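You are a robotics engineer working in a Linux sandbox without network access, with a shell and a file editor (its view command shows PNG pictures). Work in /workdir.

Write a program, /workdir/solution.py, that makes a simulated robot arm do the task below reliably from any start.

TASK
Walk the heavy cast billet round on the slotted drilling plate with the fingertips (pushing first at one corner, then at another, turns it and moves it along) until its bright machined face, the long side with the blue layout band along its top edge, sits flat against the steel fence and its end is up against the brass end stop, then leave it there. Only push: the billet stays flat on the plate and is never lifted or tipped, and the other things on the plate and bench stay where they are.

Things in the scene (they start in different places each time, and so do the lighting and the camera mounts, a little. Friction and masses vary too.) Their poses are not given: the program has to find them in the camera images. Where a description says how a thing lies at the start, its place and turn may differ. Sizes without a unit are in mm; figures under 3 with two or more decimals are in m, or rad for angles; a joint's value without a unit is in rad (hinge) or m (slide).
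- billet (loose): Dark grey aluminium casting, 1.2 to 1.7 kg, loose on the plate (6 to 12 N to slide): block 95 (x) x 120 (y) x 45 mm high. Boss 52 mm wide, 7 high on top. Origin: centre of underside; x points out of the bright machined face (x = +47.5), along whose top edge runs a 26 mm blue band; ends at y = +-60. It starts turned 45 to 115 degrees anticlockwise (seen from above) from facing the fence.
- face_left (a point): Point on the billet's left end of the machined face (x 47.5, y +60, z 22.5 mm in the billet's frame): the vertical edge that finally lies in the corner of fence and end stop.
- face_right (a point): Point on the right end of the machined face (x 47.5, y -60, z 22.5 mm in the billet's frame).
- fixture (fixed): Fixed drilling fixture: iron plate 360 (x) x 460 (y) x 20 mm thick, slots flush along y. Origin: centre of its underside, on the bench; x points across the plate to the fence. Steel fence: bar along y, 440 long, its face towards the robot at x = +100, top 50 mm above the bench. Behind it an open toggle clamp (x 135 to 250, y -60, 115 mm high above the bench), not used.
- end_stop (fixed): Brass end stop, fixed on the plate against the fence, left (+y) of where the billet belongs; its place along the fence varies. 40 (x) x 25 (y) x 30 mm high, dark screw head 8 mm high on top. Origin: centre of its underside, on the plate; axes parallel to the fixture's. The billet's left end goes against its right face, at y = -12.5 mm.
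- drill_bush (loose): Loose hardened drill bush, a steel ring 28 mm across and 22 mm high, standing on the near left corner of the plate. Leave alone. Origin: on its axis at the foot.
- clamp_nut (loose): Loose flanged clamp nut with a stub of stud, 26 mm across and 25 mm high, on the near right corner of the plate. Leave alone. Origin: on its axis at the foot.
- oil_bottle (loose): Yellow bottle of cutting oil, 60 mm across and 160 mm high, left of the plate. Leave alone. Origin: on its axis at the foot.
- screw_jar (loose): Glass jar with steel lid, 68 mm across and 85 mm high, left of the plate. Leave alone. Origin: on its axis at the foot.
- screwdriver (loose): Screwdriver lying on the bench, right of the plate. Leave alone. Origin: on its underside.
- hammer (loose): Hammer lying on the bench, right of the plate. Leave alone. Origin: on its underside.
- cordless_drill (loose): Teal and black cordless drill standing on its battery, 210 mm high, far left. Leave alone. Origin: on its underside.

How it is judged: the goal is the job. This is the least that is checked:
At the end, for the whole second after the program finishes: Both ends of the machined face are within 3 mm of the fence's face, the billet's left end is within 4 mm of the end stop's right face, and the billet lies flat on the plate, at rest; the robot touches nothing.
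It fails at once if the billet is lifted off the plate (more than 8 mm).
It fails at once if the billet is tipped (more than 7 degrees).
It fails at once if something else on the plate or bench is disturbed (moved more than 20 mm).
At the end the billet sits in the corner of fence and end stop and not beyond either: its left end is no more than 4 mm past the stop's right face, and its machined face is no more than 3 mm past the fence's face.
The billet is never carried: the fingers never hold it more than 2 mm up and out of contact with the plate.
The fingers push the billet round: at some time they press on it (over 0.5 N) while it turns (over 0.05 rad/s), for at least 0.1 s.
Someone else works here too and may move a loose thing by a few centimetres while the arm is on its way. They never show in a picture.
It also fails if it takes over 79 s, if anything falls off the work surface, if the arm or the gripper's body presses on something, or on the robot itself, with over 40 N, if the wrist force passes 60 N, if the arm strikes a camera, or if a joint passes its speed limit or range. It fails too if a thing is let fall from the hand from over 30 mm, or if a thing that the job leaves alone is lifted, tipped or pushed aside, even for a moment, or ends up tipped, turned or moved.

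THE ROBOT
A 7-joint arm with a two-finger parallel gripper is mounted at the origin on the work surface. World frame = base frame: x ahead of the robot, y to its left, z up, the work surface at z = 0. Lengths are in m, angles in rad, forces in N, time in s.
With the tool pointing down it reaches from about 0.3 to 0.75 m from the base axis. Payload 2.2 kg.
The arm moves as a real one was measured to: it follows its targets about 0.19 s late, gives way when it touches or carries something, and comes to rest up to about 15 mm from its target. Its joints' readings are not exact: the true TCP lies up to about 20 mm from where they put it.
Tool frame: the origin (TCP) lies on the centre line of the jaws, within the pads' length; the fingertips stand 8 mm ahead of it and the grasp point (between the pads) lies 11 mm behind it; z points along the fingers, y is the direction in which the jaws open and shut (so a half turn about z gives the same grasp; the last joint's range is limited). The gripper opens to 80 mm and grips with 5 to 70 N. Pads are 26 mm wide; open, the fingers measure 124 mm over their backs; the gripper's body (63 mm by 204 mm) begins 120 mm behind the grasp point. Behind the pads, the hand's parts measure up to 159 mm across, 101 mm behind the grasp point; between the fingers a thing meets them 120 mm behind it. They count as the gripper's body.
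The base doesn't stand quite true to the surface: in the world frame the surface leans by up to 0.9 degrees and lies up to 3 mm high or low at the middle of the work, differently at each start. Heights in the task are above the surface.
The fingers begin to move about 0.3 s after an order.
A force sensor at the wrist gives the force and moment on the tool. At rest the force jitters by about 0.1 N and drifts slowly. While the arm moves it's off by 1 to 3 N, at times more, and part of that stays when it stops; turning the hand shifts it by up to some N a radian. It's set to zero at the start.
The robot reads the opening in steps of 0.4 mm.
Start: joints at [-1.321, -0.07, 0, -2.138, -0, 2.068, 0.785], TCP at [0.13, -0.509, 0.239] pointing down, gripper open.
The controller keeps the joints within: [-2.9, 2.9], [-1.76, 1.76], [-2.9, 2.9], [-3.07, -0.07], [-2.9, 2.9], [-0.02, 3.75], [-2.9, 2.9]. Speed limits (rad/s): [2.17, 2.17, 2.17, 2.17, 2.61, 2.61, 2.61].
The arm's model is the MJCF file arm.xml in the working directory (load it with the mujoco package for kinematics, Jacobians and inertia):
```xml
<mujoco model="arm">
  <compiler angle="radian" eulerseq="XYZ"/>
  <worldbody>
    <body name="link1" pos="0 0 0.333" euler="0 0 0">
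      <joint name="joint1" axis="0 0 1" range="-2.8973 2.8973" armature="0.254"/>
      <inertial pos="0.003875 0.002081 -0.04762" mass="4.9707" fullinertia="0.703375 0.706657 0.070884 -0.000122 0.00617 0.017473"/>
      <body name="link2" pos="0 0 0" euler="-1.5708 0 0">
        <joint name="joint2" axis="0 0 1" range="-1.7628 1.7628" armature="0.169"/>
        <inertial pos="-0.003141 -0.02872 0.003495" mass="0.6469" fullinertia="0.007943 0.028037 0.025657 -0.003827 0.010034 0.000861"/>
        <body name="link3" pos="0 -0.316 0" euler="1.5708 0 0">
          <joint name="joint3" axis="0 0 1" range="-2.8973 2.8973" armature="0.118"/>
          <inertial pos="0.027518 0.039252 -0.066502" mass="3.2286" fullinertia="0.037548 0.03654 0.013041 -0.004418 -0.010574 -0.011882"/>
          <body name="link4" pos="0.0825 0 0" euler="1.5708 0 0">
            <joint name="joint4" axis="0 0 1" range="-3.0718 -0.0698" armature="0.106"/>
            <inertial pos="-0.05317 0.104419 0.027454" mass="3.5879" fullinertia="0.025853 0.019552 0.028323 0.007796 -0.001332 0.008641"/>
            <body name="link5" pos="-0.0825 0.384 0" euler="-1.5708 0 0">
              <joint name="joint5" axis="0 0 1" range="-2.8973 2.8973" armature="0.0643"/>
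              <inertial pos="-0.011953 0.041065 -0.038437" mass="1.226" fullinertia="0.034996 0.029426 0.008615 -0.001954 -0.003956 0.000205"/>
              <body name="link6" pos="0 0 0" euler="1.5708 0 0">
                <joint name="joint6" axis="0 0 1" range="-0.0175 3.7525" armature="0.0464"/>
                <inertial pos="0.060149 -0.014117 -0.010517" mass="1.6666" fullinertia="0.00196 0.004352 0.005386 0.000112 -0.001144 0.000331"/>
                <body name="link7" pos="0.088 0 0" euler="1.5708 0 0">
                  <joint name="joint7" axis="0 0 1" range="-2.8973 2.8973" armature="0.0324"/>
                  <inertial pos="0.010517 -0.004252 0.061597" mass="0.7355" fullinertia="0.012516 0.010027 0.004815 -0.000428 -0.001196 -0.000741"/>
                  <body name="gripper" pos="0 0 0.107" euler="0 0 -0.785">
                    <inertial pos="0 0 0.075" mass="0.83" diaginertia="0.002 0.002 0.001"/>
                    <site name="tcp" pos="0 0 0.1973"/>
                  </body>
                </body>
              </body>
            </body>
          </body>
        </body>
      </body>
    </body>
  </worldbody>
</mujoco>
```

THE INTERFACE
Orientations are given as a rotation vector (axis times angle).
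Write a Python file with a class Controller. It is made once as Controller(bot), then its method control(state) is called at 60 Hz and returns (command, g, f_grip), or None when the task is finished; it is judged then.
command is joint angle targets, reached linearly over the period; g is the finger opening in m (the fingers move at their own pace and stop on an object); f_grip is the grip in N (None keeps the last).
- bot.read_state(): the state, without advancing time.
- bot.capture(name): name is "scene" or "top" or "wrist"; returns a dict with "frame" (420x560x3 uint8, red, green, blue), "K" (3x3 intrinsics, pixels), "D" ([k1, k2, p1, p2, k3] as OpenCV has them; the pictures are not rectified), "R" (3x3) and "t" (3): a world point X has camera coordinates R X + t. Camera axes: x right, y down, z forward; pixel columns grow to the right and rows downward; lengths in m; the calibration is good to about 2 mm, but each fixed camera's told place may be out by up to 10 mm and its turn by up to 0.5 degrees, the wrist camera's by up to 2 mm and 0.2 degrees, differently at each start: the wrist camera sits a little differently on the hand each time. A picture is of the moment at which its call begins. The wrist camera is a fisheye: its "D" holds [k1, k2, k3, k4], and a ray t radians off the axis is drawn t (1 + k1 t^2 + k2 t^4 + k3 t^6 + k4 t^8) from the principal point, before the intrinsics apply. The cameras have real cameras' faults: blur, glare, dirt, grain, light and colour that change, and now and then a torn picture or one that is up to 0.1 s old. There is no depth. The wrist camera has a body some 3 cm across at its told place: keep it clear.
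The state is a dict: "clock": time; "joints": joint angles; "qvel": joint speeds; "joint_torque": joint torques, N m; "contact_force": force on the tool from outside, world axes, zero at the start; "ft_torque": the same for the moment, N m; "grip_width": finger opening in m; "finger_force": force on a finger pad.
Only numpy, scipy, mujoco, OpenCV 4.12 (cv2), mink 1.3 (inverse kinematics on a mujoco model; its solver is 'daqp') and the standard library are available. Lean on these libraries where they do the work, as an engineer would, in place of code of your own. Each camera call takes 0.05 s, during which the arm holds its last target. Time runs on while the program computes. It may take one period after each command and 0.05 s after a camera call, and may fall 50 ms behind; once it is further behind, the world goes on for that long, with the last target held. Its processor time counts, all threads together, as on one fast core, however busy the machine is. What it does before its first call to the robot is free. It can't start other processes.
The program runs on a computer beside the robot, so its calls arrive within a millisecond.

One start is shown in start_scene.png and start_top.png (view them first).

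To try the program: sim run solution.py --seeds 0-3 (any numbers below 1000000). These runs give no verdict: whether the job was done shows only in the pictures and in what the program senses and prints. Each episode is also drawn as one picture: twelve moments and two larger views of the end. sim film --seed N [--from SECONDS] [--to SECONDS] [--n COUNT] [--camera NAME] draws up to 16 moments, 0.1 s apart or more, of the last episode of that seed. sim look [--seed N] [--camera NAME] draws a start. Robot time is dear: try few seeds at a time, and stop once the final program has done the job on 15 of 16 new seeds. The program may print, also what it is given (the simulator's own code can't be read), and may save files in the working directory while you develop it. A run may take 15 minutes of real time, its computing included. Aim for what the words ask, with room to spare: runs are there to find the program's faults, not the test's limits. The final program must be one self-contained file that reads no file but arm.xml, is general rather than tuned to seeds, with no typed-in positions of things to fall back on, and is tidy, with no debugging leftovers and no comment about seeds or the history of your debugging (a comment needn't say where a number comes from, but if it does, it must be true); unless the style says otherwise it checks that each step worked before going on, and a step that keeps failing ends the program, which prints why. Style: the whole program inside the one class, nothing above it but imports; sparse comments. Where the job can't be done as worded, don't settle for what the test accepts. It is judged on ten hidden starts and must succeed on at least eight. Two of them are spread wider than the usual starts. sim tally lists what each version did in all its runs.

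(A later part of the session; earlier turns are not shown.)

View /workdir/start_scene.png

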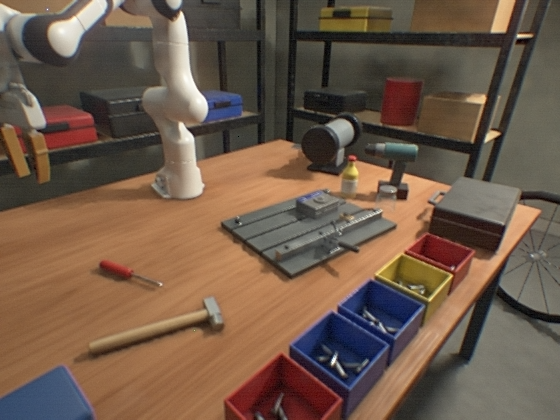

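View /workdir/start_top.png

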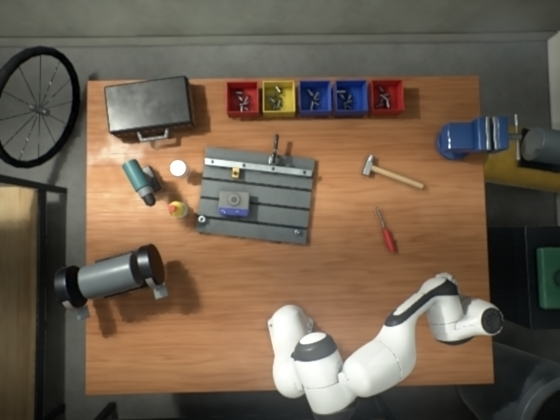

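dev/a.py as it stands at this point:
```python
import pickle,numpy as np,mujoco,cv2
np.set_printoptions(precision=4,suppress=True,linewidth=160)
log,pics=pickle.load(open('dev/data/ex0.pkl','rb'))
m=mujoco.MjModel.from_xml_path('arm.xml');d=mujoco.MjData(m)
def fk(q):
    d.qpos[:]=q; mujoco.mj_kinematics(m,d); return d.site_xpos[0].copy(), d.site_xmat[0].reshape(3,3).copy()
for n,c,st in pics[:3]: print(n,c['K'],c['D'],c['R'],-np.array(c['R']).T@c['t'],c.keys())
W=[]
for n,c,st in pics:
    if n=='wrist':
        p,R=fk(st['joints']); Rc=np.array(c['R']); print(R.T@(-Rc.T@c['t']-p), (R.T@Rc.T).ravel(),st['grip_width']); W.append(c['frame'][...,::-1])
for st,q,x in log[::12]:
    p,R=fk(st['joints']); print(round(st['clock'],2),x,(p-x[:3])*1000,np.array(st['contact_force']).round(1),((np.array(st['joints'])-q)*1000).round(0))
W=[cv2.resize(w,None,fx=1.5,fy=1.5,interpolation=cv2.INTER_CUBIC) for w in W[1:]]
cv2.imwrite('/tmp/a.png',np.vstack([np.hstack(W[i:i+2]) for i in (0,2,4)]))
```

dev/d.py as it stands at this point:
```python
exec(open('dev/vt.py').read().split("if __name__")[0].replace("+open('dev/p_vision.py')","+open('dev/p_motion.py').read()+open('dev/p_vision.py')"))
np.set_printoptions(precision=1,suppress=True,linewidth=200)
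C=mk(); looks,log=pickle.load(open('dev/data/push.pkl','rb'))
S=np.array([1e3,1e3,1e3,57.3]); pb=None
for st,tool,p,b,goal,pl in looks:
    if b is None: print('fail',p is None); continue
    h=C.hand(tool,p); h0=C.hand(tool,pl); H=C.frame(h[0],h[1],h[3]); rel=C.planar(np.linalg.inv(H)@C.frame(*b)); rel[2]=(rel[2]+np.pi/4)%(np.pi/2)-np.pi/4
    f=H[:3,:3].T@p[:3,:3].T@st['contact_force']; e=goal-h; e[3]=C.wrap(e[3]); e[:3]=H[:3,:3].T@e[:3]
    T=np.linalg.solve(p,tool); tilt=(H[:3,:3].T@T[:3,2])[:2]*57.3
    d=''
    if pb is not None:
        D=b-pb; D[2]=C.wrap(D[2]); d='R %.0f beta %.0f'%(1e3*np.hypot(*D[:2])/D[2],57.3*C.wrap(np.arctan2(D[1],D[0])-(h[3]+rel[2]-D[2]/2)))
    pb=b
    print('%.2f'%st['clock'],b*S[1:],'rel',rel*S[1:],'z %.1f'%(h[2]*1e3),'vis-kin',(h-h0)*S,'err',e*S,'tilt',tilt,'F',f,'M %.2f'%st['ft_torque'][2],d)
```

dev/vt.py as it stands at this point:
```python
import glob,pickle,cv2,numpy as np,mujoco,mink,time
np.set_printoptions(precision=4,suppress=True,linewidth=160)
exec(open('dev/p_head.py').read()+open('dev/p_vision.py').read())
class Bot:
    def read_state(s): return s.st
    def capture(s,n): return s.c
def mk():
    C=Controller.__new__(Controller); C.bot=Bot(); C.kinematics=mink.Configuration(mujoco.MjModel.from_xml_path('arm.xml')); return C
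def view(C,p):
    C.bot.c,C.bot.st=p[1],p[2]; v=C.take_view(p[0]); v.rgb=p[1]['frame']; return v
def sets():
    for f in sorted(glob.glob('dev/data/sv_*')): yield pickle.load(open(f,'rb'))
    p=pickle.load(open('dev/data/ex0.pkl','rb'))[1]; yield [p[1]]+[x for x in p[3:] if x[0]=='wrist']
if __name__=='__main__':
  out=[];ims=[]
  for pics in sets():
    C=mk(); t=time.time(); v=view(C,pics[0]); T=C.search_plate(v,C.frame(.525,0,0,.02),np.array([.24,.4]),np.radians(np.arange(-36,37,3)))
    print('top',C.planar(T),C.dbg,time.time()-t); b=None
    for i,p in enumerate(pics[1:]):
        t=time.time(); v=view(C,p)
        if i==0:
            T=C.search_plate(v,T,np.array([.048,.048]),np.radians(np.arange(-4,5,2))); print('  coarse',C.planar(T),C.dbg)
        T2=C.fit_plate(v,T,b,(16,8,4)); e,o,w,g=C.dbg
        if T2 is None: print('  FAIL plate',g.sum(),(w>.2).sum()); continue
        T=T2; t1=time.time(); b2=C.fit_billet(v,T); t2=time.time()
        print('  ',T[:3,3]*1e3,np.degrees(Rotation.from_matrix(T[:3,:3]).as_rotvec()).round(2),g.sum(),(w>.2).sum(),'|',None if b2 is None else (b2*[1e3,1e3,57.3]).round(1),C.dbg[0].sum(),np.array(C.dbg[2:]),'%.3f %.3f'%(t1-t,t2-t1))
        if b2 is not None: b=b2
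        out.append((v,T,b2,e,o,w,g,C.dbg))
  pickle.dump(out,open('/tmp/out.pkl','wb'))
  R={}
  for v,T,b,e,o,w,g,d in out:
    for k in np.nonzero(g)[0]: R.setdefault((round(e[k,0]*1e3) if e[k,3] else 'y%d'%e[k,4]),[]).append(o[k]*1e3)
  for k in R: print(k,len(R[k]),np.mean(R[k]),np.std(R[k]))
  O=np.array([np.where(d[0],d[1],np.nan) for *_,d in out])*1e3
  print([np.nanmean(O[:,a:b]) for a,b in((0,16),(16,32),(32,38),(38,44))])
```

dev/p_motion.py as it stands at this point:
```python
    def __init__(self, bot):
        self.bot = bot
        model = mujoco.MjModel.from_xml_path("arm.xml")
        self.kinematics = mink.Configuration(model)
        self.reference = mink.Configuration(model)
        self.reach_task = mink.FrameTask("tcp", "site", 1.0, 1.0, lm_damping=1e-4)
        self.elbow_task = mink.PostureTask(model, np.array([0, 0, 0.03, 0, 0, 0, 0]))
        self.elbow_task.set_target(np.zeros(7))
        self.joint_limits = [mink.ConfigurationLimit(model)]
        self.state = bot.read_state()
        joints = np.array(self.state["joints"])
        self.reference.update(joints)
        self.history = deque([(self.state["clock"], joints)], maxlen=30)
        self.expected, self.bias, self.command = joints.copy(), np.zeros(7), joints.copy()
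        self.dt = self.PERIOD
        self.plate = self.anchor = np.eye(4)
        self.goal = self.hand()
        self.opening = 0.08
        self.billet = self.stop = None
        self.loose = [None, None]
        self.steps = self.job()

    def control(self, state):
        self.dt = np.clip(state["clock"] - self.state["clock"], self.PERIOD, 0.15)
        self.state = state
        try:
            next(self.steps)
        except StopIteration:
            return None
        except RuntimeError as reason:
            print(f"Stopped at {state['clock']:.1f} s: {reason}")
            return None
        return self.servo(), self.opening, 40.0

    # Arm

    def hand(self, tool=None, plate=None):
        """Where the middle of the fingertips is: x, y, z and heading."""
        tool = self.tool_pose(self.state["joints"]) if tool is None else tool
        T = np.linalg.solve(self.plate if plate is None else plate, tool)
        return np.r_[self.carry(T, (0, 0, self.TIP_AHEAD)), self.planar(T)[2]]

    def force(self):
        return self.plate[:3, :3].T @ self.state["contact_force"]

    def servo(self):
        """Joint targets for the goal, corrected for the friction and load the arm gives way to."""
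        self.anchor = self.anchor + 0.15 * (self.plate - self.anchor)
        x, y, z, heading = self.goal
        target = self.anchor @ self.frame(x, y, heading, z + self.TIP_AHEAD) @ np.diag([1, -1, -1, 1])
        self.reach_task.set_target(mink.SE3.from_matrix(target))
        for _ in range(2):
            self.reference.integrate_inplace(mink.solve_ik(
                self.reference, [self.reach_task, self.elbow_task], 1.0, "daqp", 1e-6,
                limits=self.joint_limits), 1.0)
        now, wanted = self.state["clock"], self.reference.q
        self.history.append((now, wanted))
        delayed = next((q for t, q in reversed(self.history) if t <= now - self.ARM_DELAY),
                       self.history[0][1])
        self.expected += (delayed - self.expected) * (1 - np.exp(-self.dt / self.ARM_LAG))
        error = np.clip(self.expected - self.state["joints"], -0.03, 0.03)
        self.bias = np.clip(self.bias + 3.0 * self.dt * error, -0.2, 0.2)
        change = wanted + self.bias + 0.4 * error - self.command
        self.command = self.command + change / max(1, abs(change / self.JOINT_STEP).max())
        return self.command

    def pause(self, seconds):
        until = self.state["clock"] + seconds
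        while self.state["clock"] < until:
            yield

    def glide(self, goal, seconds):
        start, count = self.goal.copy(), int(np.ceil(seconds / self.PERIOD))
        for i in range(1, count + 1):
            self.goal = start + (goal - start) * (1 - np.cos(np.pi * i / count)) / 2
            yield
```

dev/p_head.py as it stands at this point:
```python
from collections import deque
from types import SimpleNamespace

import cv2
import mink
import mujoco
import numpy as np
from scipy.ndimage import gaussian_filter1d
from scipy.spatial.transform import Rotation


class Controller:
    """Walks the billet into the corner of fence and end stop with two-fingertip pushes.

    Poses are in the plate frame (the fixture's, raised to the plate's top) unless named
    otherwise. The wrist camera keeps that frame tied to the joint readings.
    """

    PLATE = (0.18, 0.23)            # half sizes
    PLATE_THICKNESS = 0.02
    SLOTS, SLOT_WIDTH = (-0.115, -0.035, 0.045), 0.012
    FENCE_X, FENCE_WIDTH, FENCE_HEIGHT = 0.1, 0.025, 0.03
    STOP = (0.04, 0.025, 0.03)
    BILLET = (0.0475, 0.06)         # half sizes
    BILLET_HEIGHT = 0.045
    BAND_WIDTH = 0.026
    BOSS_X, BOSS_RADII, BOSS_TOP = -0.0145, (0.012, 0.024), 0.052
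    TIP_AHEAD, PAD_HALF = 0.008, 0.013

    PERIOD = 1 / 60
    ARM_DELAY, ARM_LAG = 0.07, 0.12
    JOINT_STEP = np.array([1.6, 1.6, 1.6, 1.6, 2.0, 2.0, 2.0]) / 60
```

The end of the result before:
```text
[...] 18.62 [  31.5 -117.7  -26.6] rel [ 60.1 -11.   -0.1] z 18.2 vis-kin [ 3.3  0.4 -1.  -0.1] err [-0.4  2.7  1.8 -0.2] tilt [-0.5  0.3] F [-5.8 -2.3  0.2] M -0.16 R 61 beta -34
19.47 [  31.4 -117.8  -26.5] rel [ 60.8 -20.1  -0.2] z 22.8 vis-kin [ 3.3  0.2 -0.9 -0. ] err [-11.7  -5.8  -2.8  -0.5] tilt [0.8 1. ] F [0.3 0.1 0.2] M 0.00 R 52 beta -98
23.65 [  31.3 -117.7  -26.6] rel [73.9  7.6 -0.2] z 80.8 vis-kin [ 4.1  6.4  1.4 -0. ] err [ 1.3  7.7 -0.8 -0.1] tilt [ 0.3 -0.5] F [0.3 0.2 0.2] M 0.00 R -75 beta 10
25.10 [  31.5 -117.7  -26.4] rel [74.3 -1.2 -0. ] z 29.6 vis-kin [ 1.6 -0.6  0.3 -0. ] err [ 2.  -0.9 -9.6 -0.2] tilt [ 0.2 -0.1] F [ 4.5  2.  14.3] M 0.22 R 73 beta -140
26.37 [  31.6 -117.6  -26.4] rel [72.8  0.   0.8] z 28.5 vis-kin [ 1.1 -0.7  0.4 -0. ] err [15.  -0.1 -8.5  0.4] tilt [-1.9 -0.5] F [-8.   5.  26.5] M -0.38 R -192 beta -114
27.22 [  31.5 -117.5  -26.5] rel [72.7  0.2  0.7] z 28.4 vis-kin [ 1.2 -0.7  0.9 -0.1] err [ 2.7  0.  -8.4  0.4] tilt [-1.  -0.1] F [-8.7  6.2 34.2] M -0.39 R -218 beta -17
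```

```bash
cd /workdir; cat > dev/plot.py <<'E'
import numpy as np,cv2
def plot(t,panels,fn='/tmp/a.png',W=1700,H=200):
    im=np.full((H*len(panels),W,3),255,np.uint8); cols=[(0,0,220),(0,160,0),(220,0,0),(0,0,0),(200,0,200),(0,170,200),(150,150,0)]
    X=50+(t-t[0])/(t[-1]-t[0])*(W-60)
    for i,(name,Y) in enumerate(panels):
        Y=np.asarray(Y).reshape(len(t),-1); lo,hi=np.nanmin(Y),np.nanmax(Y)+1e-9; f=lambda y:i*H+H-8-(y-lo)/(hi-lo)*(H-22)
        for s in np.arange(np.ceil(t[0]),t[-1]):
            x=int(np.interp(s,t,X)); cv2.line(im,(x,i*H),(x,i*H+H),(230,230,230)); cv2.putText(im,'%d'%s,(x,i*H+H-1),0,.3,(90,90,90))
        if lo<0<hi: cv2.line(im,(50,int(f(0))),(W,int(f(0))),(190,190,190))
        for k in range(Y.shape[1]): cv2.polylines(im,[np.c_[X,f(Y[:,k])].astype(np.int32)],False,cols[k%7],1,cv2.LINE_AA)
        cv2.putText(im,'%.3g'%hi,(0,i*H+18),0,.4,(0,0,0)); cv2.putText(im,'%.3g'%lo,(0,i*H+H-8),0,.4,(0,0,0)); cv2.putText(im,name,(60,i*H+12),0,.45,(0,0,0))
    cv2.imwrite(fn,im)
E
cat > dev/id.py <<'E'
import pickle,numpy as np,mujoco,sys
sys.path.insert(0,'dev'); from plot import plot
from scipy.ndimage import gaussian_filter1d as gf
np.set_printoptions(precision=3,suppress=True,linewidth=160)
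m=mujoco.MjModel.from_xml_path('arm.xml');d=mujoco.MjData(m)
log=pickle.load(open('dev/data/push.pkl','rb'))[1]
t=np.array([l[0]['clock'] for l in log]); G=lambda k:np.array([l[0][k] for l in log])
q,v,tau,F,Mo=G('joints'),G('qvel'),G('joint_torque'),G('contact_force'),G('ft_torque'); u=np.array([l[4] for l in log])
a=np.gradient(gf(v,1.5,axis=0),t,axis=0); ID=[];JF=[]
for i in range(len(t)):
    d.qpos[:]=q[i];d.qvel[:]=v[i];d.qacc[:]=0; mujoco.mj_forward(m,d); ID.append(d.qfrc_bias.copy())
ID=np.array(ID)
h=np.array([l[2] for l in log]); g=np.array([l[1] for l in log])
plot(t,[('u-q',u-q),('tau-g',tau-ID),('F',F),('v',v),('goal-hand',(g-h)[:,:3]*1e3),('bias',np.array([l[3] for l in log])),('M',Mo)],H=230)
E
python dev/id.py
```

View /tmp/a.png

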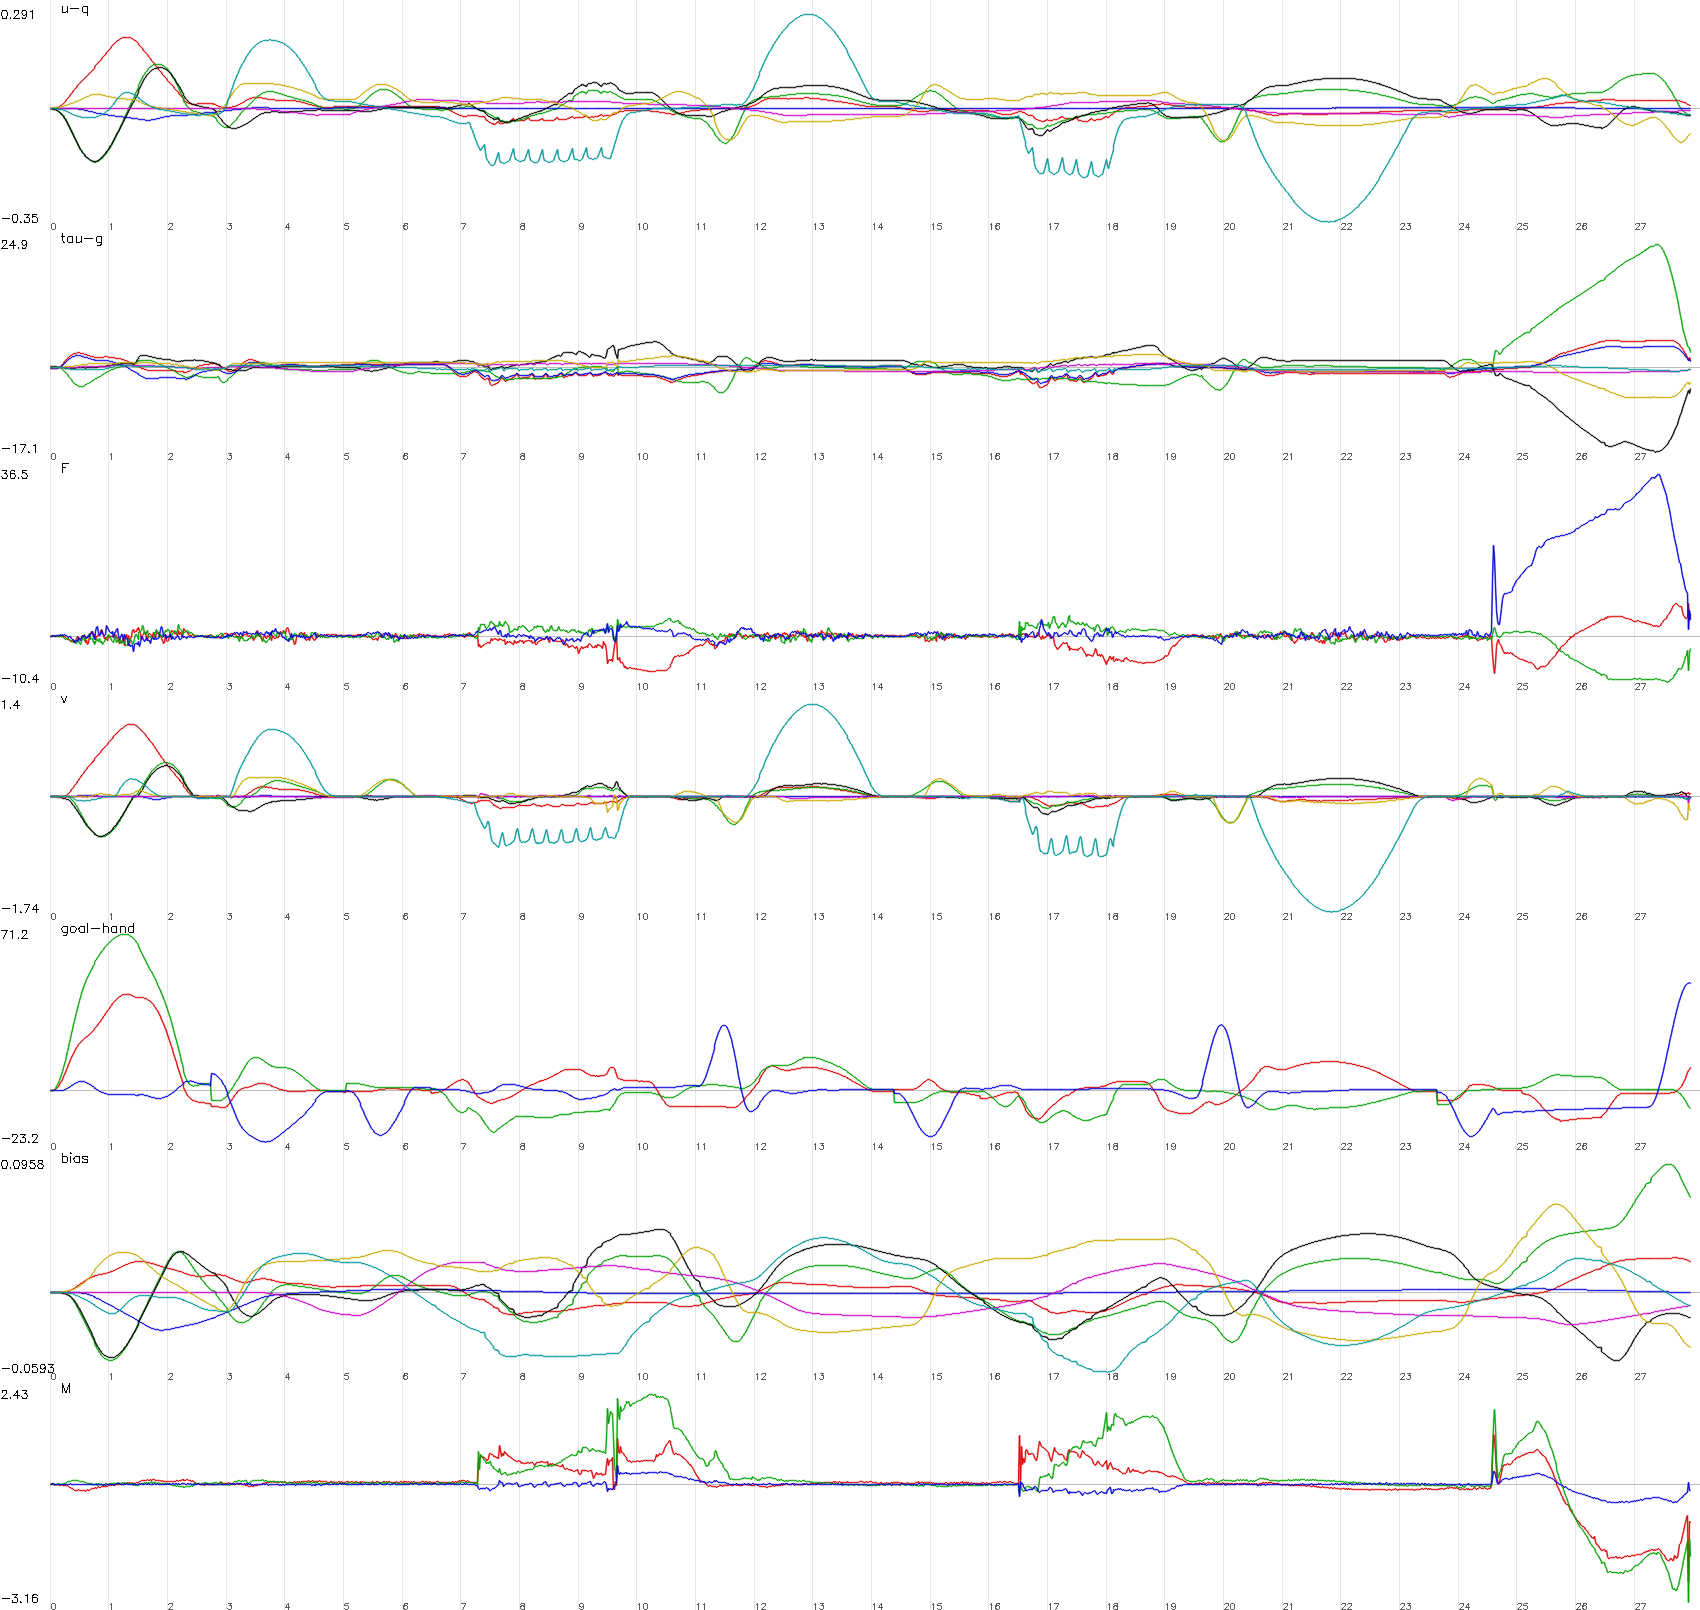

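```bash
cd /workdir; cat >> dev/id.py <<'E'
Js=[];Ms=[]
for i in range(len(t)):
    d.qpos[:]=q[i];d.qvel[:]=v[i]; mujoco.mj_forward(m,d); jp=np.zeros((3,7));jr=np.zeros((3,7)); mujoco.mj_jac(m,d,jp,jr,d.xpos[-1],m.nbody-1); Js.append(np.r_[jp,jr])
    r=np.zeros(7); mujoco.mj_mulM(m,d,r,a[i]); Ms.append(r)
J=np.array(Js); Ma=np.array(Ms); y=tau-ID
P=np.einsum('nij,nik->njk',J[:,:3],J[:,:3]); Q=np.einsum('nij,nik->njk',J[:,3:],J[:,3:])
for dl in (0,.017,.033,.05,.067,.083,.1):
    ud=np.array([np.interp(t-dl,t,u[:,j]) for j in range(7)]).T; e=ud-q
    cols=[e*np.eye(7)[j] for j in range(7)]+[-v*np.eye(7)[j] for j in range(7)]+[np.einsum('njk,nk->nj',M_,w) for w in (e,-v) for M_ in (P,Q)]+[np.ones_like(e)*np.eye(7)[j] for j in range(7)]
    A=np.stack([c.ravel() for c in cols],1); x=np.linalg.lstsq(A,y.ravel(),rcond=None)[0]; print(dl,np.std(A@x-y.ravel()).round(3),x[:7].round(0),x[7:14].round(1),x[14:18].round(1),x[18:].round(2))
free=np.linalg.norm(Mo,axis=1)<.2
for j in range(7):
    k=free&(abs(v[:,j])>.01); A=np.c_[np.sign(v[:,j]),v[:,j],np.ones(len(t))][k]; b=(y-Ma)[k,j]; x=np.linalg.lstsq(A,b,rcond=None)[0]; print(j,k.sum(),x,np.std(A@x-b))
E
python dev/id.py
```

```text
0 0.37 [15. 15. 49. 18. 33. 23. -0.] [ 3.1  3.8  9.9  5.1  0.6  3.2 -0.3] [401.1  16.2  59.2   3.1] [-0.35  0.12 -0.3  -0.16  0.01 -0.04  0.06]
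0.017 0.279 [24. 20. 51. 20. 33. 23.  2.] [4.5 4.9 3.7 5.7 1.  3.1 0.2] [399.5  16.   52.5   2.8] [-0.35  0.11 -0.29 -0.17  0.   -0.05  0.06]
0.033 0.195 [31. 24. 53. 23. 34. 24.  5.] [ 5.3  5.9 -1.2  6.1  1.3  2.9  0.7] [397.5  15.8  46.    2.5] [-0.35  0.09 -0.28 -0.18  0.   -0.05  0.06]
0.05 0.117 [36. 28. 55. 25. 34. 24.  8.] [ 5.6  6.6 -5.5  6.4  1.3  2.6  1.1] [395.5  15.4  39.2   2.2] [-0.35  0.08 -0.27 -0.18  0.   -0.05  0.07]
0.067 0.091 [39. 31. 57. 27. 35. 25. 10.] [ 5.5  7.1 -9.   6.4  1.1  2.3  1.3] [394.3  15.   32.6   1.9] [-0.35  0.07 -0.27 -0.18  0.   -0.05  0.07]
0.083 0.146 [40. 33. 58. 28. 35. 25.  9.] [  4.9   7.2 -11.8   6.2   0.6   2.    1.1] [394.3  14.4  26.6   1.6] [-0.34  0.06 -0.26 -0.18 -0.   -0.06  0.06]
0.1 0.223 [39. 35. 59. 28. 35. 26.  8.] [  4.1   7.1 -14.3   5.8   0.2   1.6   0.7] [395.   13.9  20.3   1.3] [-0.33  0.05 -0.25 -0.18 -0.   -0.06  0.06]
0 568 [ 0.892  0.362 -0.35 ] 0.10686120547160863
1 780 [ 1.021 -0.32  -0.832] 0.2507765434389582
2 67 [ 0.774  1.107 -0.301] 0.03948291122744462
3 665 [ 0.767 -0.198  0.703] 0.13872204297108037
4 102 [0.699 4.766 0.049] 0.08406587518373963
5 653 [0.773 0.1   0.126] 0.07995708517768821
6 645 [ 0.314  0.051 -0.004] 0.01741504711544539
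```

```bash
cd /workdir; python - <<'E'
s=open('dev/p_head.py').read()
s=s[:s.index("    PERIOD")]
s+='''    # Faces are numbered by the way a push on them drives the billet, in quarter turns from its x.
    BACK, RIGHT_END = 0, 1
    OPENINGS = (0.08, 0.056)        # on a long side, on an end
    PUSH_HEIGHT, TRAVEL_HEIGHT, STANDOFF = 0.022, 0.08, 0.01
    # (drift angle, curvature) of the billet's centre that two fingertips can hold it to
    ARCS = ((0, 0), (0.22, 0), (-0.22, 0), (0, 4), (0, -4), (-0.2, 13), (0.2, -13))
    SPEED, SEAT_SPEED, REPOSITION_TIME = 0.04, 0.02, 5.0
    SEAT_FORCE, BUMP_FORCE = 18.0, 6.0
    FENCE_GAP, STOP_GAP = 0.0015, 0.002
    DEADLINE = 75.0

    PERIOD, ARM_DELAY, SMOOTHING = 1 / 60, 0.07, 0.08
    # The arm's impedance, identified from its torques: per joint, then at the flange.
    STIFFNESS = (40, 30, 50, 25, 35, 25, 10), (400, 400, 400, 15, 15, 15)
    DAMPING = (4, 6, 5, 5, 3, 2, 1), (37, 37, 37, 2, 2, 2)
    FRICTION = np.array([0.9, 1.0, 0.8, 0.8, 0.8, 0.8, 0.3])
    JOINT_STEP = np.array([1.6, 1.6, 1.6, 1.6, 2.1, 2.1, 2.1]) / 60
    WRIST_RANGE, WRIST_ZERO = 2.78, 0.785

'''
open('dev/p_head.py','w').write(s)
E
cat > dev/p_motion.py <<'E'
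    def __init__(self, bot):
        self.bot = bot
        model = mujoco.MjModel.from_xml_path("arm.xml")
        self.kinematics = mink.Configuration(model)
        self.reference = mink.Configuration(model)
        self.reach_task = mink.FrameTask("tcp", "site", 1.0, 1.0, lm_damping=1e-4)
        self.elbow_task = mink.PostureTask(model, np.array([0, 0, 0.03, 0, 0, 0, 0]))
        self.elbow_task.set_target(np.zeros(7))
        self.joint_limits = [mink.ConfigurationLimit(model)]
        self.state = bot.read_state()
        self.smooth = self.command = np.array(self.state["joints"])
        self.reference.update(self.smooth)
        self.history = deque([(self.state["clock"], self.smooth)], maxlen=20)
        self.bias = self.unloaded_bias = np.zeros(7)
        self.load = self.tare = np.zeros(3)
        self.dt = self.PERIOD
        self.plate = self.anchor = np.eye(4)
        self.goal = self.hand()
        self.opening = self.OPENINGS[0]
        self.billet = self.stop = self.face = None
        self.loose = [None, None]
        self.steps = self.job()

    def control(self, state):
        self.dt = np.clip(state["clock"] - self.state["clock"], self.PERIOD, 0.1)
        self.state = state
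        self.load = self.load + 0.4 * (state["contact_force"] - self.load)
        try:
            next(self.steps)
        except StopIteration:
            return None
        return self.servo(), self.opening, 40.0

    # The job

    def job(self):
        try:
            yield from self.survey()
            yield from self.walk_to_corner()
            print("Seated: gaps to the fence {:.1f} and {:.1f} mm, to the stop {:.1f} mm".format(
                *1e3 * self.gaps()))
        except RuntimeError as reason:
            print(f"Giving up at {self.state['clock']:.1f} s: {reason}")
            yield from self.withdraw()
        yield from self.pause(0.3)

    def survey(self):
        """Find the plate from overhead, then everything on it with the wrist camera."""
        workspace, span = self.frame(0.525, 0, 0, self.PLATE_THICKNESS), np.array([0.24, 0.4])
        for _ in range(5):
            rough = self.search_plate(self.take_view("top"), workspace, span,
                                      np.radians(np.arange(-36, 37, 4)))
            if rough is not None:
                break
            yield from self.pause(0.2)
        else:
            raise RuntimeError("the top camera does not show the plate")
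        self.adopt(rough)
        for place in ((-0.09, 0, 0.21), (-0.1, 0.05, 0.18), (-0.1, -0.05, 0.24)):
            yield from self.travel(np.r_[place, 0])
            for _ in range(3):
                plate = self.search_plate(self.take_view("wrist"), self.plate, np.full(2, 0.052),
                                          np.radians(np.arange(-4, 5, 2)))
                if plate is not None:
                    self.adopt(plate)
                    if self.observe() and self.stop is not None \
                            and all(part is not None for part in self.loose):
                        return
                yield from self.pause(0.15)
        raise RuntimeError("the wrist camera does not show plate, billet, stop, bush and nut")

    def walk_to_corner(self):
        failures = 0
        while True:
            if self.seated():
                yield from self.withdraw()
                yield from self.inspect()
                if self.seated():
                    return
            if failures >= 4:
                raise RuntimeError("four tries in a row did not move the billet as planned")
            self.check_time()
            face, arcs = self.next_stroke()
            before = self.billet
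            if face != self.face:
                yield from self.withdraw()
                if not (yield from self.take_up(face)):
                    failures += 1
                    continue
            if arcs:
                yield from self.steer(arcs)
            else:
                yield from self.seat()
            yield from self.inspect()
            failures = failures + 1 if self.apart(before, self.billet) < 0.002 else 0
            if not self.centred():
                yield from self.withdraw()

    def check_time(self):
        if self.state["clock"] > self.DEADLINE:
            raise RuntimeError("out of time")

    def gaps(self):
        """Left and right end of the machined face to the fence, left end to the stop."""
        a, b = self.BILLET
        left, right = self.carry(self.frame(*self.billet), [(a, b, 0), (a, -b, 0)])
        return np.array([self.FENCE_X - left[0], self.FENCE_X - right[0], self.stop - left[1]])

    def seated(self):
        left, right, end = self.gaps()
        return max(left, right) < self.FENCE_GAP and abs(end) < self.STOP_GAP

    def next_stroke(self):
        """The face to push on and the arcs to follow; no arcs means push until it seats."""
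        left, right, end = self.gaps()
        if max(left, right) < 0.003 and end >= self.STOP_GAP:
            return self.RIGHT_END, []
        beside_stop = left < self.STOP[0] - 0.003
        if abs(self.billet[2]) < 0.17 and min(left, right) < 0.05 \
                and end > (-0.003 if beside_stop else 0.006):
            return self.BACK, []
        return self.plan()

    def take_up(self, face):
        """Bring the fingertips down just clear of a face. False if that has to be rethought."""
        planned = [self.billet, *self.loose]
        self.opening = self.OPENINGS[face % 2]

        def spot(height):
            x, y, heading = self.pushing_pose(self.billet, face, self.STANDOFF)
            return np.array([x, y, height, self.reachable_heading(x, y, heading)])

        yield from self.travel(spot(self.TRAVEL_HEIGHT))
        yield from self.inspect()
        if self.apart(planned[0], self.billet) > 0.008 or not np.allclose(planned[1:], self.loose):
            return False
        self.tare = self.load
        low = spot(self.PUSH_HEIGHT)
        low[3] = self.goal[3] + self.wrap(low[3] - self.goal[3])
        yield from self.glide(np.r_[low[:2], self.BILLET_HEIGHT + 0.02, low[3]], 0.4)
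        self.face, self.unloaded_bias = face, self.bias
        for _ in chain(self.glide(low, 1.0), self.pause(0.2)):
            if np.linalg.norm(self.force()) > self.BUMP_FORCE:
                yield from self.withdraw(0)
                return False
            yield
        yield from self.inspect()
        self.unloaded_bias, self.tare = self.bias, self.load
        if self.apart(planned[0], self.billet) > 0.01:
            yield from self.withdraw(0)
            return False
        return True

    def withdraw(self, back=0.006):
        """Take the load off, step back from the billet and lift the fingers over it."""
        if self.face is None:
            return
        self.face, self.bias = None, self.unloaded_bias
        heading = self.goal[3]
        self.goal = self.hand()
        self.goal[3] = heading + self.wrap(self.goal[3] - heading)
        self.goal[:2] -= back * np.array([np.cos(heading), np.sin(heading)])
        yield from self.pause(0.45 if back else 0)
        yield from self.glide(np.r_[self.goal[:2], self.TRAVEL_HEIGHT, self.goal[3]], 0.7)
        yield from self.pause(0.1)

    def steer(self, arcs):
        poses = [self.billet]
        for drift, curvature, length in arcs:
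            start = self.frame(*poses[-1])
            for s in np.linspace(0, length, int(length / 0.003) + 2)[1:]:
                poses.append(self.planar(start @ self.frame(*self.arc(self.face, drift, curvature, s))))
        yield from self.push(poses, self.SPEED, watch=True)
        yield from self.pause(0.35)

    def seat(self):
        """Push home against the fence (from the back) or the stop (from the right end)."""
        x, y, turn = self.billet
        home = np.array([self.FENCE_X - self.BILLET[0], y, 0])
        beyond = np.array([0.012, 0, 0])
        if self.face == self.RIGHT_END:
            # Leaning a little towards the fence keeps the billet on it.
            home += (0.002, self.stop - self.BILLET[1] - y, 0)
            beyond = np.array([0, 0.012, 0])
        near = home - beyond
        if np.dot(near - self.billet, beyond) > 0:
            yield from self.push([self.billet, near], self.SPEED, watch=True)
            poses = [near, home, home + beyond]
        else:
            poses = [self.billet, home, home + beyond]
        if not self.interrupted:
            yield from self.push(poses, self.SEAT_SPEED, watch=False)
        until = self.state["clock"] + 2.0
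        while not self.interrupted and self.state["clock"] < until \
                and np.linalg.norm(self.force()) < self.SEAT_FORCE:
            yield
        self.relax()
        yield from self.pause(0.3)

    def relax(self):
        heading = self.goal[3]
        self.goal = np.r_[self.hand()[:2], self.PUSH_HEIGHT, heading]
        self.bias = (self.bias + 2 * self.unloaded_bias) / 3

    def push(self, poses, speed, watch):
        """Drive the billet through the poses; break off if it is blocked or strays."""
        path = np.array([self.goal[[0, 1, 3]]] + [self.pushing_pose(p, self.face, 0) for p in poses])
        path[:, 2] = np.unwrap(path[:, 2])
        legs = np.linalg.norm(np.diff(path, axis=0) * (1, 1, 0.03), axis=1)
        times = np.r_[0, np.cumsum(legs / np.r_[self.SEAT_SPEED, np.full(len(legs) - 1, speed)])]
        elapsed, looked, strays = 0.0, times[1], 0
        self.interrupted = False
        while elapsed < times[-1]:
            self.check_time()
            if watch and elapsed > looked + 0.35:
                looked = elapsed
                strays = 0 if self.observe(moving=True) and self.centred(1.6) else strays + 1
            if strays >= 2 or np.linalg.norm(self.force()) > self.SEAT_FORCE:
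                self.interrupted = True
                self.relax()
                return
            elapsed += self.dt
            x, y, heading = (np.interp(elapsed, times, column) for column in path.T)
            self.goal = np.array([x, y, self.PUSH_HEIGHT, heading])
            yield

    def pushing_pose(self, billet, face, gap):
        back = self.BILLET[face % 2] + self.PAD_HALF + gap
        heading = billet[2] + face * np.pi / 2
        return np.array([billet[0] - back * np.cos(heading), billet[1] - back * np.sin(heading), heading])

    def centred(self, leeway=1.0):
        """Whether, in the last picture, both fingertips were square on the face being pushed."""
        x, y, _, heading = self.seen_hand
        wanted = self.frame(*self.pushing_pose(self.billet, self.face, 0))
        along, across, turn = self.planar(np.linalg.solve(wanted, self.frame(x, y, heading)))
        return abs(along) < 0.015 and abs(across) < 0.008 * leeway and abs(turn) < 0.09 * leeway

    def apart(self, a, b):
        """Roughly the furthest that a corner of the billet lies apart in two poses."""
        return np.hypot(*(a - b)[:2]) + np.hypot(*self.BILLET) * abs(self.wrap(a[2] - b[2]))

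    # Looking

    def adopt(self, plate):
        """Switch to a new plate frame without moving the hand."""
        change = np.linalg.solve(plate, self.anchor)
        self.goal = np.r_[self.carry(change, self.goal[:3]), self.goal[3] + self.planar(change)[2]]
        self.plate = self.anchor = plate

    def observe(self, moving=False):
        view = self.take_view("wrist")
        plate = self.fit_plate(view, self.plate, self.billet, (16, 7, 4))
        billet = None if plate is None else self.fit_billet(view, plate, self.billet)
        if billet is None:
            return False
        self.billet, self.seen_hand = billet, self.hand(view.tool, plate)
        if moving:
            # A stale picture would show as a jump in the hand's pose, so follow it only slowly.
            shift = self.hand(view.tool) - self.seen_hand
            self.plate = self.plate @ self.frame(*np.clip(shift[:2] / 2, -0.001, 0.001), 0)
            return True
        self.plate = plate
        stop = self.find_stop(view, plate, billet)
        if stop is not None:
            self.stop = stop
        self.loose = [self.find_loose(view, plate, billet, side, last)
                      for side, last in zip((1, -1), self.loose)]
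        return True

    def inspect(self):
        """Look until two pictures in a row agree, which a torn or stale one would not."""
        last = None
        for _ in range(12):
            if self.observe():
                now = self.billet, self.planar(self.plate)
                if last and self.apart(now[0], last[0]) < 0.0015 and self.apart(now[1], last[1]) < 0.003:
                    return
                last = now
            yield from self.pause(0.05)
        raise RuntimeError("the wrist camera has lost the plate or the billet")

    # Arm

    def hand(self, tool=None, plate=None):
        """Where the middle of the fingertips is: x, y, z and heading."""
        tool = self.tool_pose(self.state["joints"]) if tool is None else tool
        T = np.linalg.solve(self.plate if plate is None else plate, tool)
        return np.r_[self.carry(T, (0, 0, self.TIP_AHEAD)), self.planar(T)[2]]

    def force(self):
        return self.load - self.tare

    def neutral_heading(self, x, y):
        """The heading at which the last joint is at zero, and the distance from the base."""
        x0, y0, yaw = self.planar(np.linalg.inv(self.plate))
        return np.arctan2(y - y0, x - x0) + self.WRIST_ZERO, np.hypot(x - x0, y - y0)

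    def reachable_heading(self, x, y, heading):
        neutral, _ = self.neutral_heading(x, y)
        return neutral + np.clip(self.wrap(heading - neutral), -2.87, 2.87)

    def servo(self):
        """Joint targets for the goal, making up for the arm's damping, friction and load."""
        self.anchor = self.anchor + 0.2 * (self.plate - self.anchor)
        x, y, z, heading = self.goal
        target = self.anchor @ self.frame(x, y, heading, z + self.TIP_AHEAD) @ np.diag([1, -1, -1, 1])
        self.reach_task.set_target(mink.SE3.from_matrix(target))
        for _ in range(2):
            self.reference.integrate_inplace(mink.solve_ik(
                self.reference, [self.reach_task, self.elbow_task], 1.0, "daqp", 1e-6,
                limits=self.joint_limits), 1.0)
        step = (self.reference.q - self.smooth) * (1 - np.exp(-self.dt / self.SMOOTHING))
        self.smooth, velocity = self.smooth + step, step / self.dt
        now = self.state["clock"]
        self.history.append((now, self.smooth))
        times, past = zip(*self.history)
        due = [np.interp(now - self.ARM_DELAY, times, column) for column in np.transpose(past)]
        error = np.clip(np.subtract(due, self.state["joints"]), -0.03, 0.03)
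        self.bias = np.clip(self.bias + 3.0 * self.dt * error, -0.25, 0.25)
        J = self.reference.get_frame_jacobian("gripper", "body")
        stiffness, damping = (np.diag(joint) + J.T * flange @ J
                              for joint, flange in (self.STIFFNESS, self.DAMPING))
        torque = damping @ velocity + 0.75 * self.FRICTION * np.tanh((velocity + 2 * error) / 0.02)
        change = self.smooth + np.linalg.solve(stiffness, torque) + 0.6 * error + self.bias - self.command
        allowed = self.JOINT_STEP * min(self.dt / self.PERIOD, 3)
        self.command = self.command + change / max(1, abs(change / allowed).max())
        return self.command

    def pause(self, seconds):
        until = self.state["clock"] + seconds
        while self.state["clock"] < until:
            yield

    def glide(self, goal, seconds):
        start, count = self.goal.copy(), int(np.ceil(seconds / self.PERIOD))
        for i in range(1, count + 1):
            self.goal = start + (goal - start) * (1 - np.cos(np.pi * i / count)) / 2
            yield

    def travel(self, goal):
        distance, turn = np.linalg.norm((goal - self.goal)[:3]), abs(goal[3] - self.goal[3])
        yield from self.glide(goal, max(0.3 + 2.4 * np.sqrt(distance), 0.3 + turn / 1.3))
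        yield from self.pause(0.35)

E
cat > dev/p_plan.py <<'E'
    # Planning

    @staticmethod
    def arc(face, drift, curvature, length):
        """How a push changes the billet's pose, in its own frame."""
        turn = curvature * length
        chord, bearing = length * np.sinc(turn / (2 * np.pi)), face * np.pi / 2 + drift + turn / 2
        return chord * np.cos(bearing), chord * np.sin(bearing), turn

    def clearances(self, x, y, c, s, a, b):
        """From boxes (half sizes a, b, turned by cos c, sin s) to the fence or stop, to the
        bush or nut, and to the plate's near and side edges."""
        ac, as_ = abs(c), abs(s)
        wide_x, wide_y = a * ac + b * as_, a * as_ + b * ac
        p, q = self.STOP[0] / 2, self.STOP[1] / 2
        dx, dy = self.FENCE_X - p - x, float(self.stop) + q - y
        stop = np.maximum(np.maximum(abs(dx) - wide_x - p, abs(dy) - wide_y - q),
                          np.maximum(abs(dx * c + dy * s) - a - p * ac - q * as_,
                                     abs(dy * c - dx * s) - b - p * as_ - q * ac))
        loose = np.inf
        for px, py in np.array(self.loose).tolist():
            dx, dy = px - x, py - y
            u, v = np.maximum(abs(dx * c + dy * s) - a, 0), np.maximum(abs(dy * c - dx * s) - b, 0)
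            loose = np.minimum(loose, np.sqrt(u * u + v * v) - self.LOOSE_RADIUS)
        return (np.minimum(self.FENCE_X - x - wide_x, stop), loose,
                self.PLATE[0] + x - wide_x, self.PLATE[1] - abs(y) - wide_y)

    def billet_room(self, x, y, turn):
        """Room to spare, beyond a safety margin, to each kind of obstacle."""
        fixed, loose, near, side = self.clearances(x, y, np.cos(turn), np.sin(turn), *self.BILLET)
        return fixed - 0.004, loose - 0.018, np.minimum(near, side) + 0.005

    def hand_room(self, x, y, heading, depth, span):
        """Room to spare for fingers pushing a billet at (x, y), and the hand's distance from it."""
        c, s = np.cos(heading), np.sin(heading)
        half = self.PAD_HALF + self.STANDOFF / 2
        x, y = x - (depth + half) * c, y - (depth + half) * s
        fixed, loose, _, side = self.clearances(x, y, c, s, half, span + 0.006)
        neutral, radius = self.neutral_heading(x, y)
        upper_hand = self.PLATE[1] + 0.055 - y - 0.08 * abs(c) - 0.03 * abs(s)
        room = np.minimum(np.minimum(fixed - 0.005, loose - 0.014), np.minimum(side + 0.03, upper_hand))
        return np.minimum(room, np.minimum(radius - 0.3, 0.75 - radius)), neutral

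    def plan(self):
        """Beam search for the quickest chain of arcs that leaves the billet square before the fence."""
        f32 = np.float32
        lengths = 0.012 * np.arange(1, 15)
        faces = np.arange(4)[:, None, None]
        drift, curvature = np.array(self.ARCS).T[..., None]
        du, dv, dturn = (np.broadcast_to(d, (4, len(self.ARCS), len(lengths))).astype(f32)
                         for d in self.arc(faces, drift, curvature, lengths))
        depth, span = np.take(self.BILLET, faces % 2).astype(f32), np.take(self.OPENINGS, faces % 2).astype(f32) / 2
        duration = (0.3 + lengths * np.hypot(1, 0.08 * curvature) / self.SPEED).astype(f32)
        floors = [min(0.0, float(room) - 0.001) for room in self.billet_room(*self.billet)]
        home_x, home_y = self.FENCE_X - self.BILLET[0], float(self.stop) - self.BILLET[1]

        nodes = np.array([[*self.billet, self.goal[3], -1 if self.face is None else self.face, 0]], f32)
        routes, best = [[]], (np.inf, None)
        for _ in range(8):
            x, y, turn, heading, face, cost = nodes.T[..., None, None, None]
            square = turn + (faces * np.pi / 2).astype(f32)
            room, neutral = self.hand_room(x, y, square, depth, span)
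            staying = face == faces
            start = np.where(staying, heading + self.wrap(square - heading), neutral + self.wrap(square - neutral))
            usable = staying | ((room > 0) & (abs(start - neutral) < self.WRIST_RANGE))
            cost = cost + ~staying * (self.REPOSITION_TIME + 0.5 * abs(start - heading)) + duration
            c, s = np.cos(turn), np.sin(turn)
            x, y, turn, heading = x + c * du - s * dv, y + s * du + c * dv, turn + dturn, start + dturn
            spare, neutral = self.hand_room(x, y, heading, depth, span)
            free = usable & (spare > np.minimum(room - 0.001, 0)) & (abs(heading - neutral) < self.WRIST_RANGE)
            rooms = self.billet_room(x, y, turn)
            for room, floor in zip(rooms, floors):
                free &= room > floor
            tight = np.maximum(0.015 - np.minimum(spare, np.minimum(rooms[1], rooms[2])), 0)
            cost = cost + 15 * np.cumsum(tight, axis=-1)
            index = np.nonzero(np.logical_and.accumulate(free, axis=-1))
            x, y, turn, heading, cost = (v[index] for v in (x, y, self.wrap(turn), heading, cost))
            parent, face, arc, length = index

            def route(i):
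                return routes[parent[i]] + [(int(face[i]), *self.ARCS[arc[i]], lengths[length[i]])]

            finish = cost + (abs(home_x - x) + abs(home_y - y)) / self.SPEED + 8 * abs(turn)
            arrived = (abs(turn) < 0.08) & (x > home_x - 0.04) & (y < home_y - 0.016) & (y > -0.14)
            total = np.where(arrived, finish + (face != self.BACK) * self.REPOSITION_TIME, np.inf)
            if len(total) and total.min() < best[0]:
                best = (total.min(), route(total.argmin()))
            estimate = cost + 4 * abs(turn) + 0.5 * np.hypot(home_x - x, home_y - 0.03 - y) / self.SPEED
            order = np.flatnonzero(estimate < best[0])
            order = order[np.argsort(estimate[order])]
            cells = np.c_[x / 0.02, y / 0.02, turn / 0.15, face][order].round() @ [1e6, 1e4, 10, 1]
            keep = order[np.sort(np.unique(cells, return_index=True)[1])[:self.BEAM]]
            if not len(keep):
                break
            nodes, routes = np.c_[x, y, turn, heading, face, cost][keep].astype(f32), [route(i) for i in keep]
        self.last_plan = best
        if best[1] is None:
            raise RuntimeError("no chain of pushes has room")
        face = best[1][0][0]
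        return face, [step[1:] for step in takewhile(lambda step: step[0] == face, best[1])]

E
sed -i 's/^from types/from itertools import chain, takewhile\nfrom types/; s/^    DEADLINE = 75.0/    DEADLINE, BEAM = 75.0, 300/; s/^    TIP_AHEAD, PAD_HALF/    LOOSE_RADIUS = 0.014\n&/' dev/p_head.py
cat > dev/build.sh <<'E'
cd /workdir; cat dev/p_head.py dev/p_motion.py dev/p_plan.py dev/p_vision.py | sed -e :a -e '/^\n*$/{$d;N;ba' -e '}' > solution.py
E
sh dev/build.sh
cat > dev/pt.py <<'E'
import sys,time,numpy as np
sys.path.insert(0,'.'); from solution import Controller
from multiprocessing import Pool
def start(seed):
    r=np.random.default_rng(seed); C=Controller.__new__(Controller)
    C.plate=C.frame(r.uniform(.49,.63),r.uniform(-.12,.07),r.uniform(-.17,.17),.02); C.stop=r.uniform(.045,.115)
    C.loose=[np.array([r.uniform(-.158,-.118),r.uniform(.18,.205)]),np.array([r.uniform(-.155,-.115),r.uniform(-.195,-.165)])]
    C.face=None; C.goal=np.zeros(4)
    while True:
        C.billet=np.array([r.uniform(-.12,.05),r.uniform(-.17,.17),r.uniform(-np.pi,np.pi)]); x,y,t=C.billet
        f,l,n,s=C.clearances(x,y,np.cos(t),np.sin(t),*C.BILLET)
        if f>.01 and l>.02 and min(n,s)>.005: return C
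def one(seed):
    C=start(seed); t=time.process_time()
    try: C.plan()
    except RuntimeError: pass
    c,r=C.last_plan
    return seed,c,0 if r is None else 1+sum(a[0]!=b[0] for a,b in zip(r,r[1:]+[(0,)])),time.process_time()-t,C.billet*[1e3,1e3,57.3],C.stop
if __name__=='__main__':
    R=Pool(4).map(one,range(int(sys.argv[1]))); c=np.array([r[1] for r in R])
    print('fail',np.isinf(c).sum(),'cost pct',np.percentile(c[np.isfinite(c)],[10,50,90,99,100]),'strokes',np.bincount([r[2] for r in R]),'time',np.percentile([r[3] for r in R],[50,100]))
    for r in R:
        if r[1]>45: print(r[0],r[1],r[4].round(),round(r[5],3))
E
OMP_NUM_THREADS=1 OPENBLAS_NUM_THREADS=1 python dev/pt.py 400
```

```text
fail 19 cost pct [10.78012121 19.99827412 28.04788882 35.9803043  45.68018216] strokes [ 19 107 213  54   6   1] time [0.36192506 0.72254559]
19 inf [-67. 142. 154.] 0.049
64 inf [ -26.   66. -163.] 0.067
69 inf [  -4.   80. -155.] 0.096
87 inf [  4. -68. 153.] 0.079
88 inf [  -5.   38. -104.] 0.093
121 inf [20. 33. 79.] 0.086
122 inf [ 23.   1. -90.] 0.06
154 inf [-13. 105. 156.] 0.059
187 inf [-37. 148. 135.] 0.066
193 inf [-20.  94. 140.] 0.054
201 inf [ -25. -117. -179.] 0.086
202 inf [ 12.   8. -54.] 0.093
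203 inf [   1.  131. -113.] 0.061
242 inf [ -0. 111. -39.] 0.054
243 inf [   5.   72. -165.] 0.11
261 inf [-25. 101. 150.] 0.058
269 inf [ 16. -14. 160.] 0.107
327 45.680182163364016 [-34. 149. 126.] 0.055
359 inf [ -74.  112. -164.] 0.112
364 inf [ -25.   53. -179.] 0.058
```

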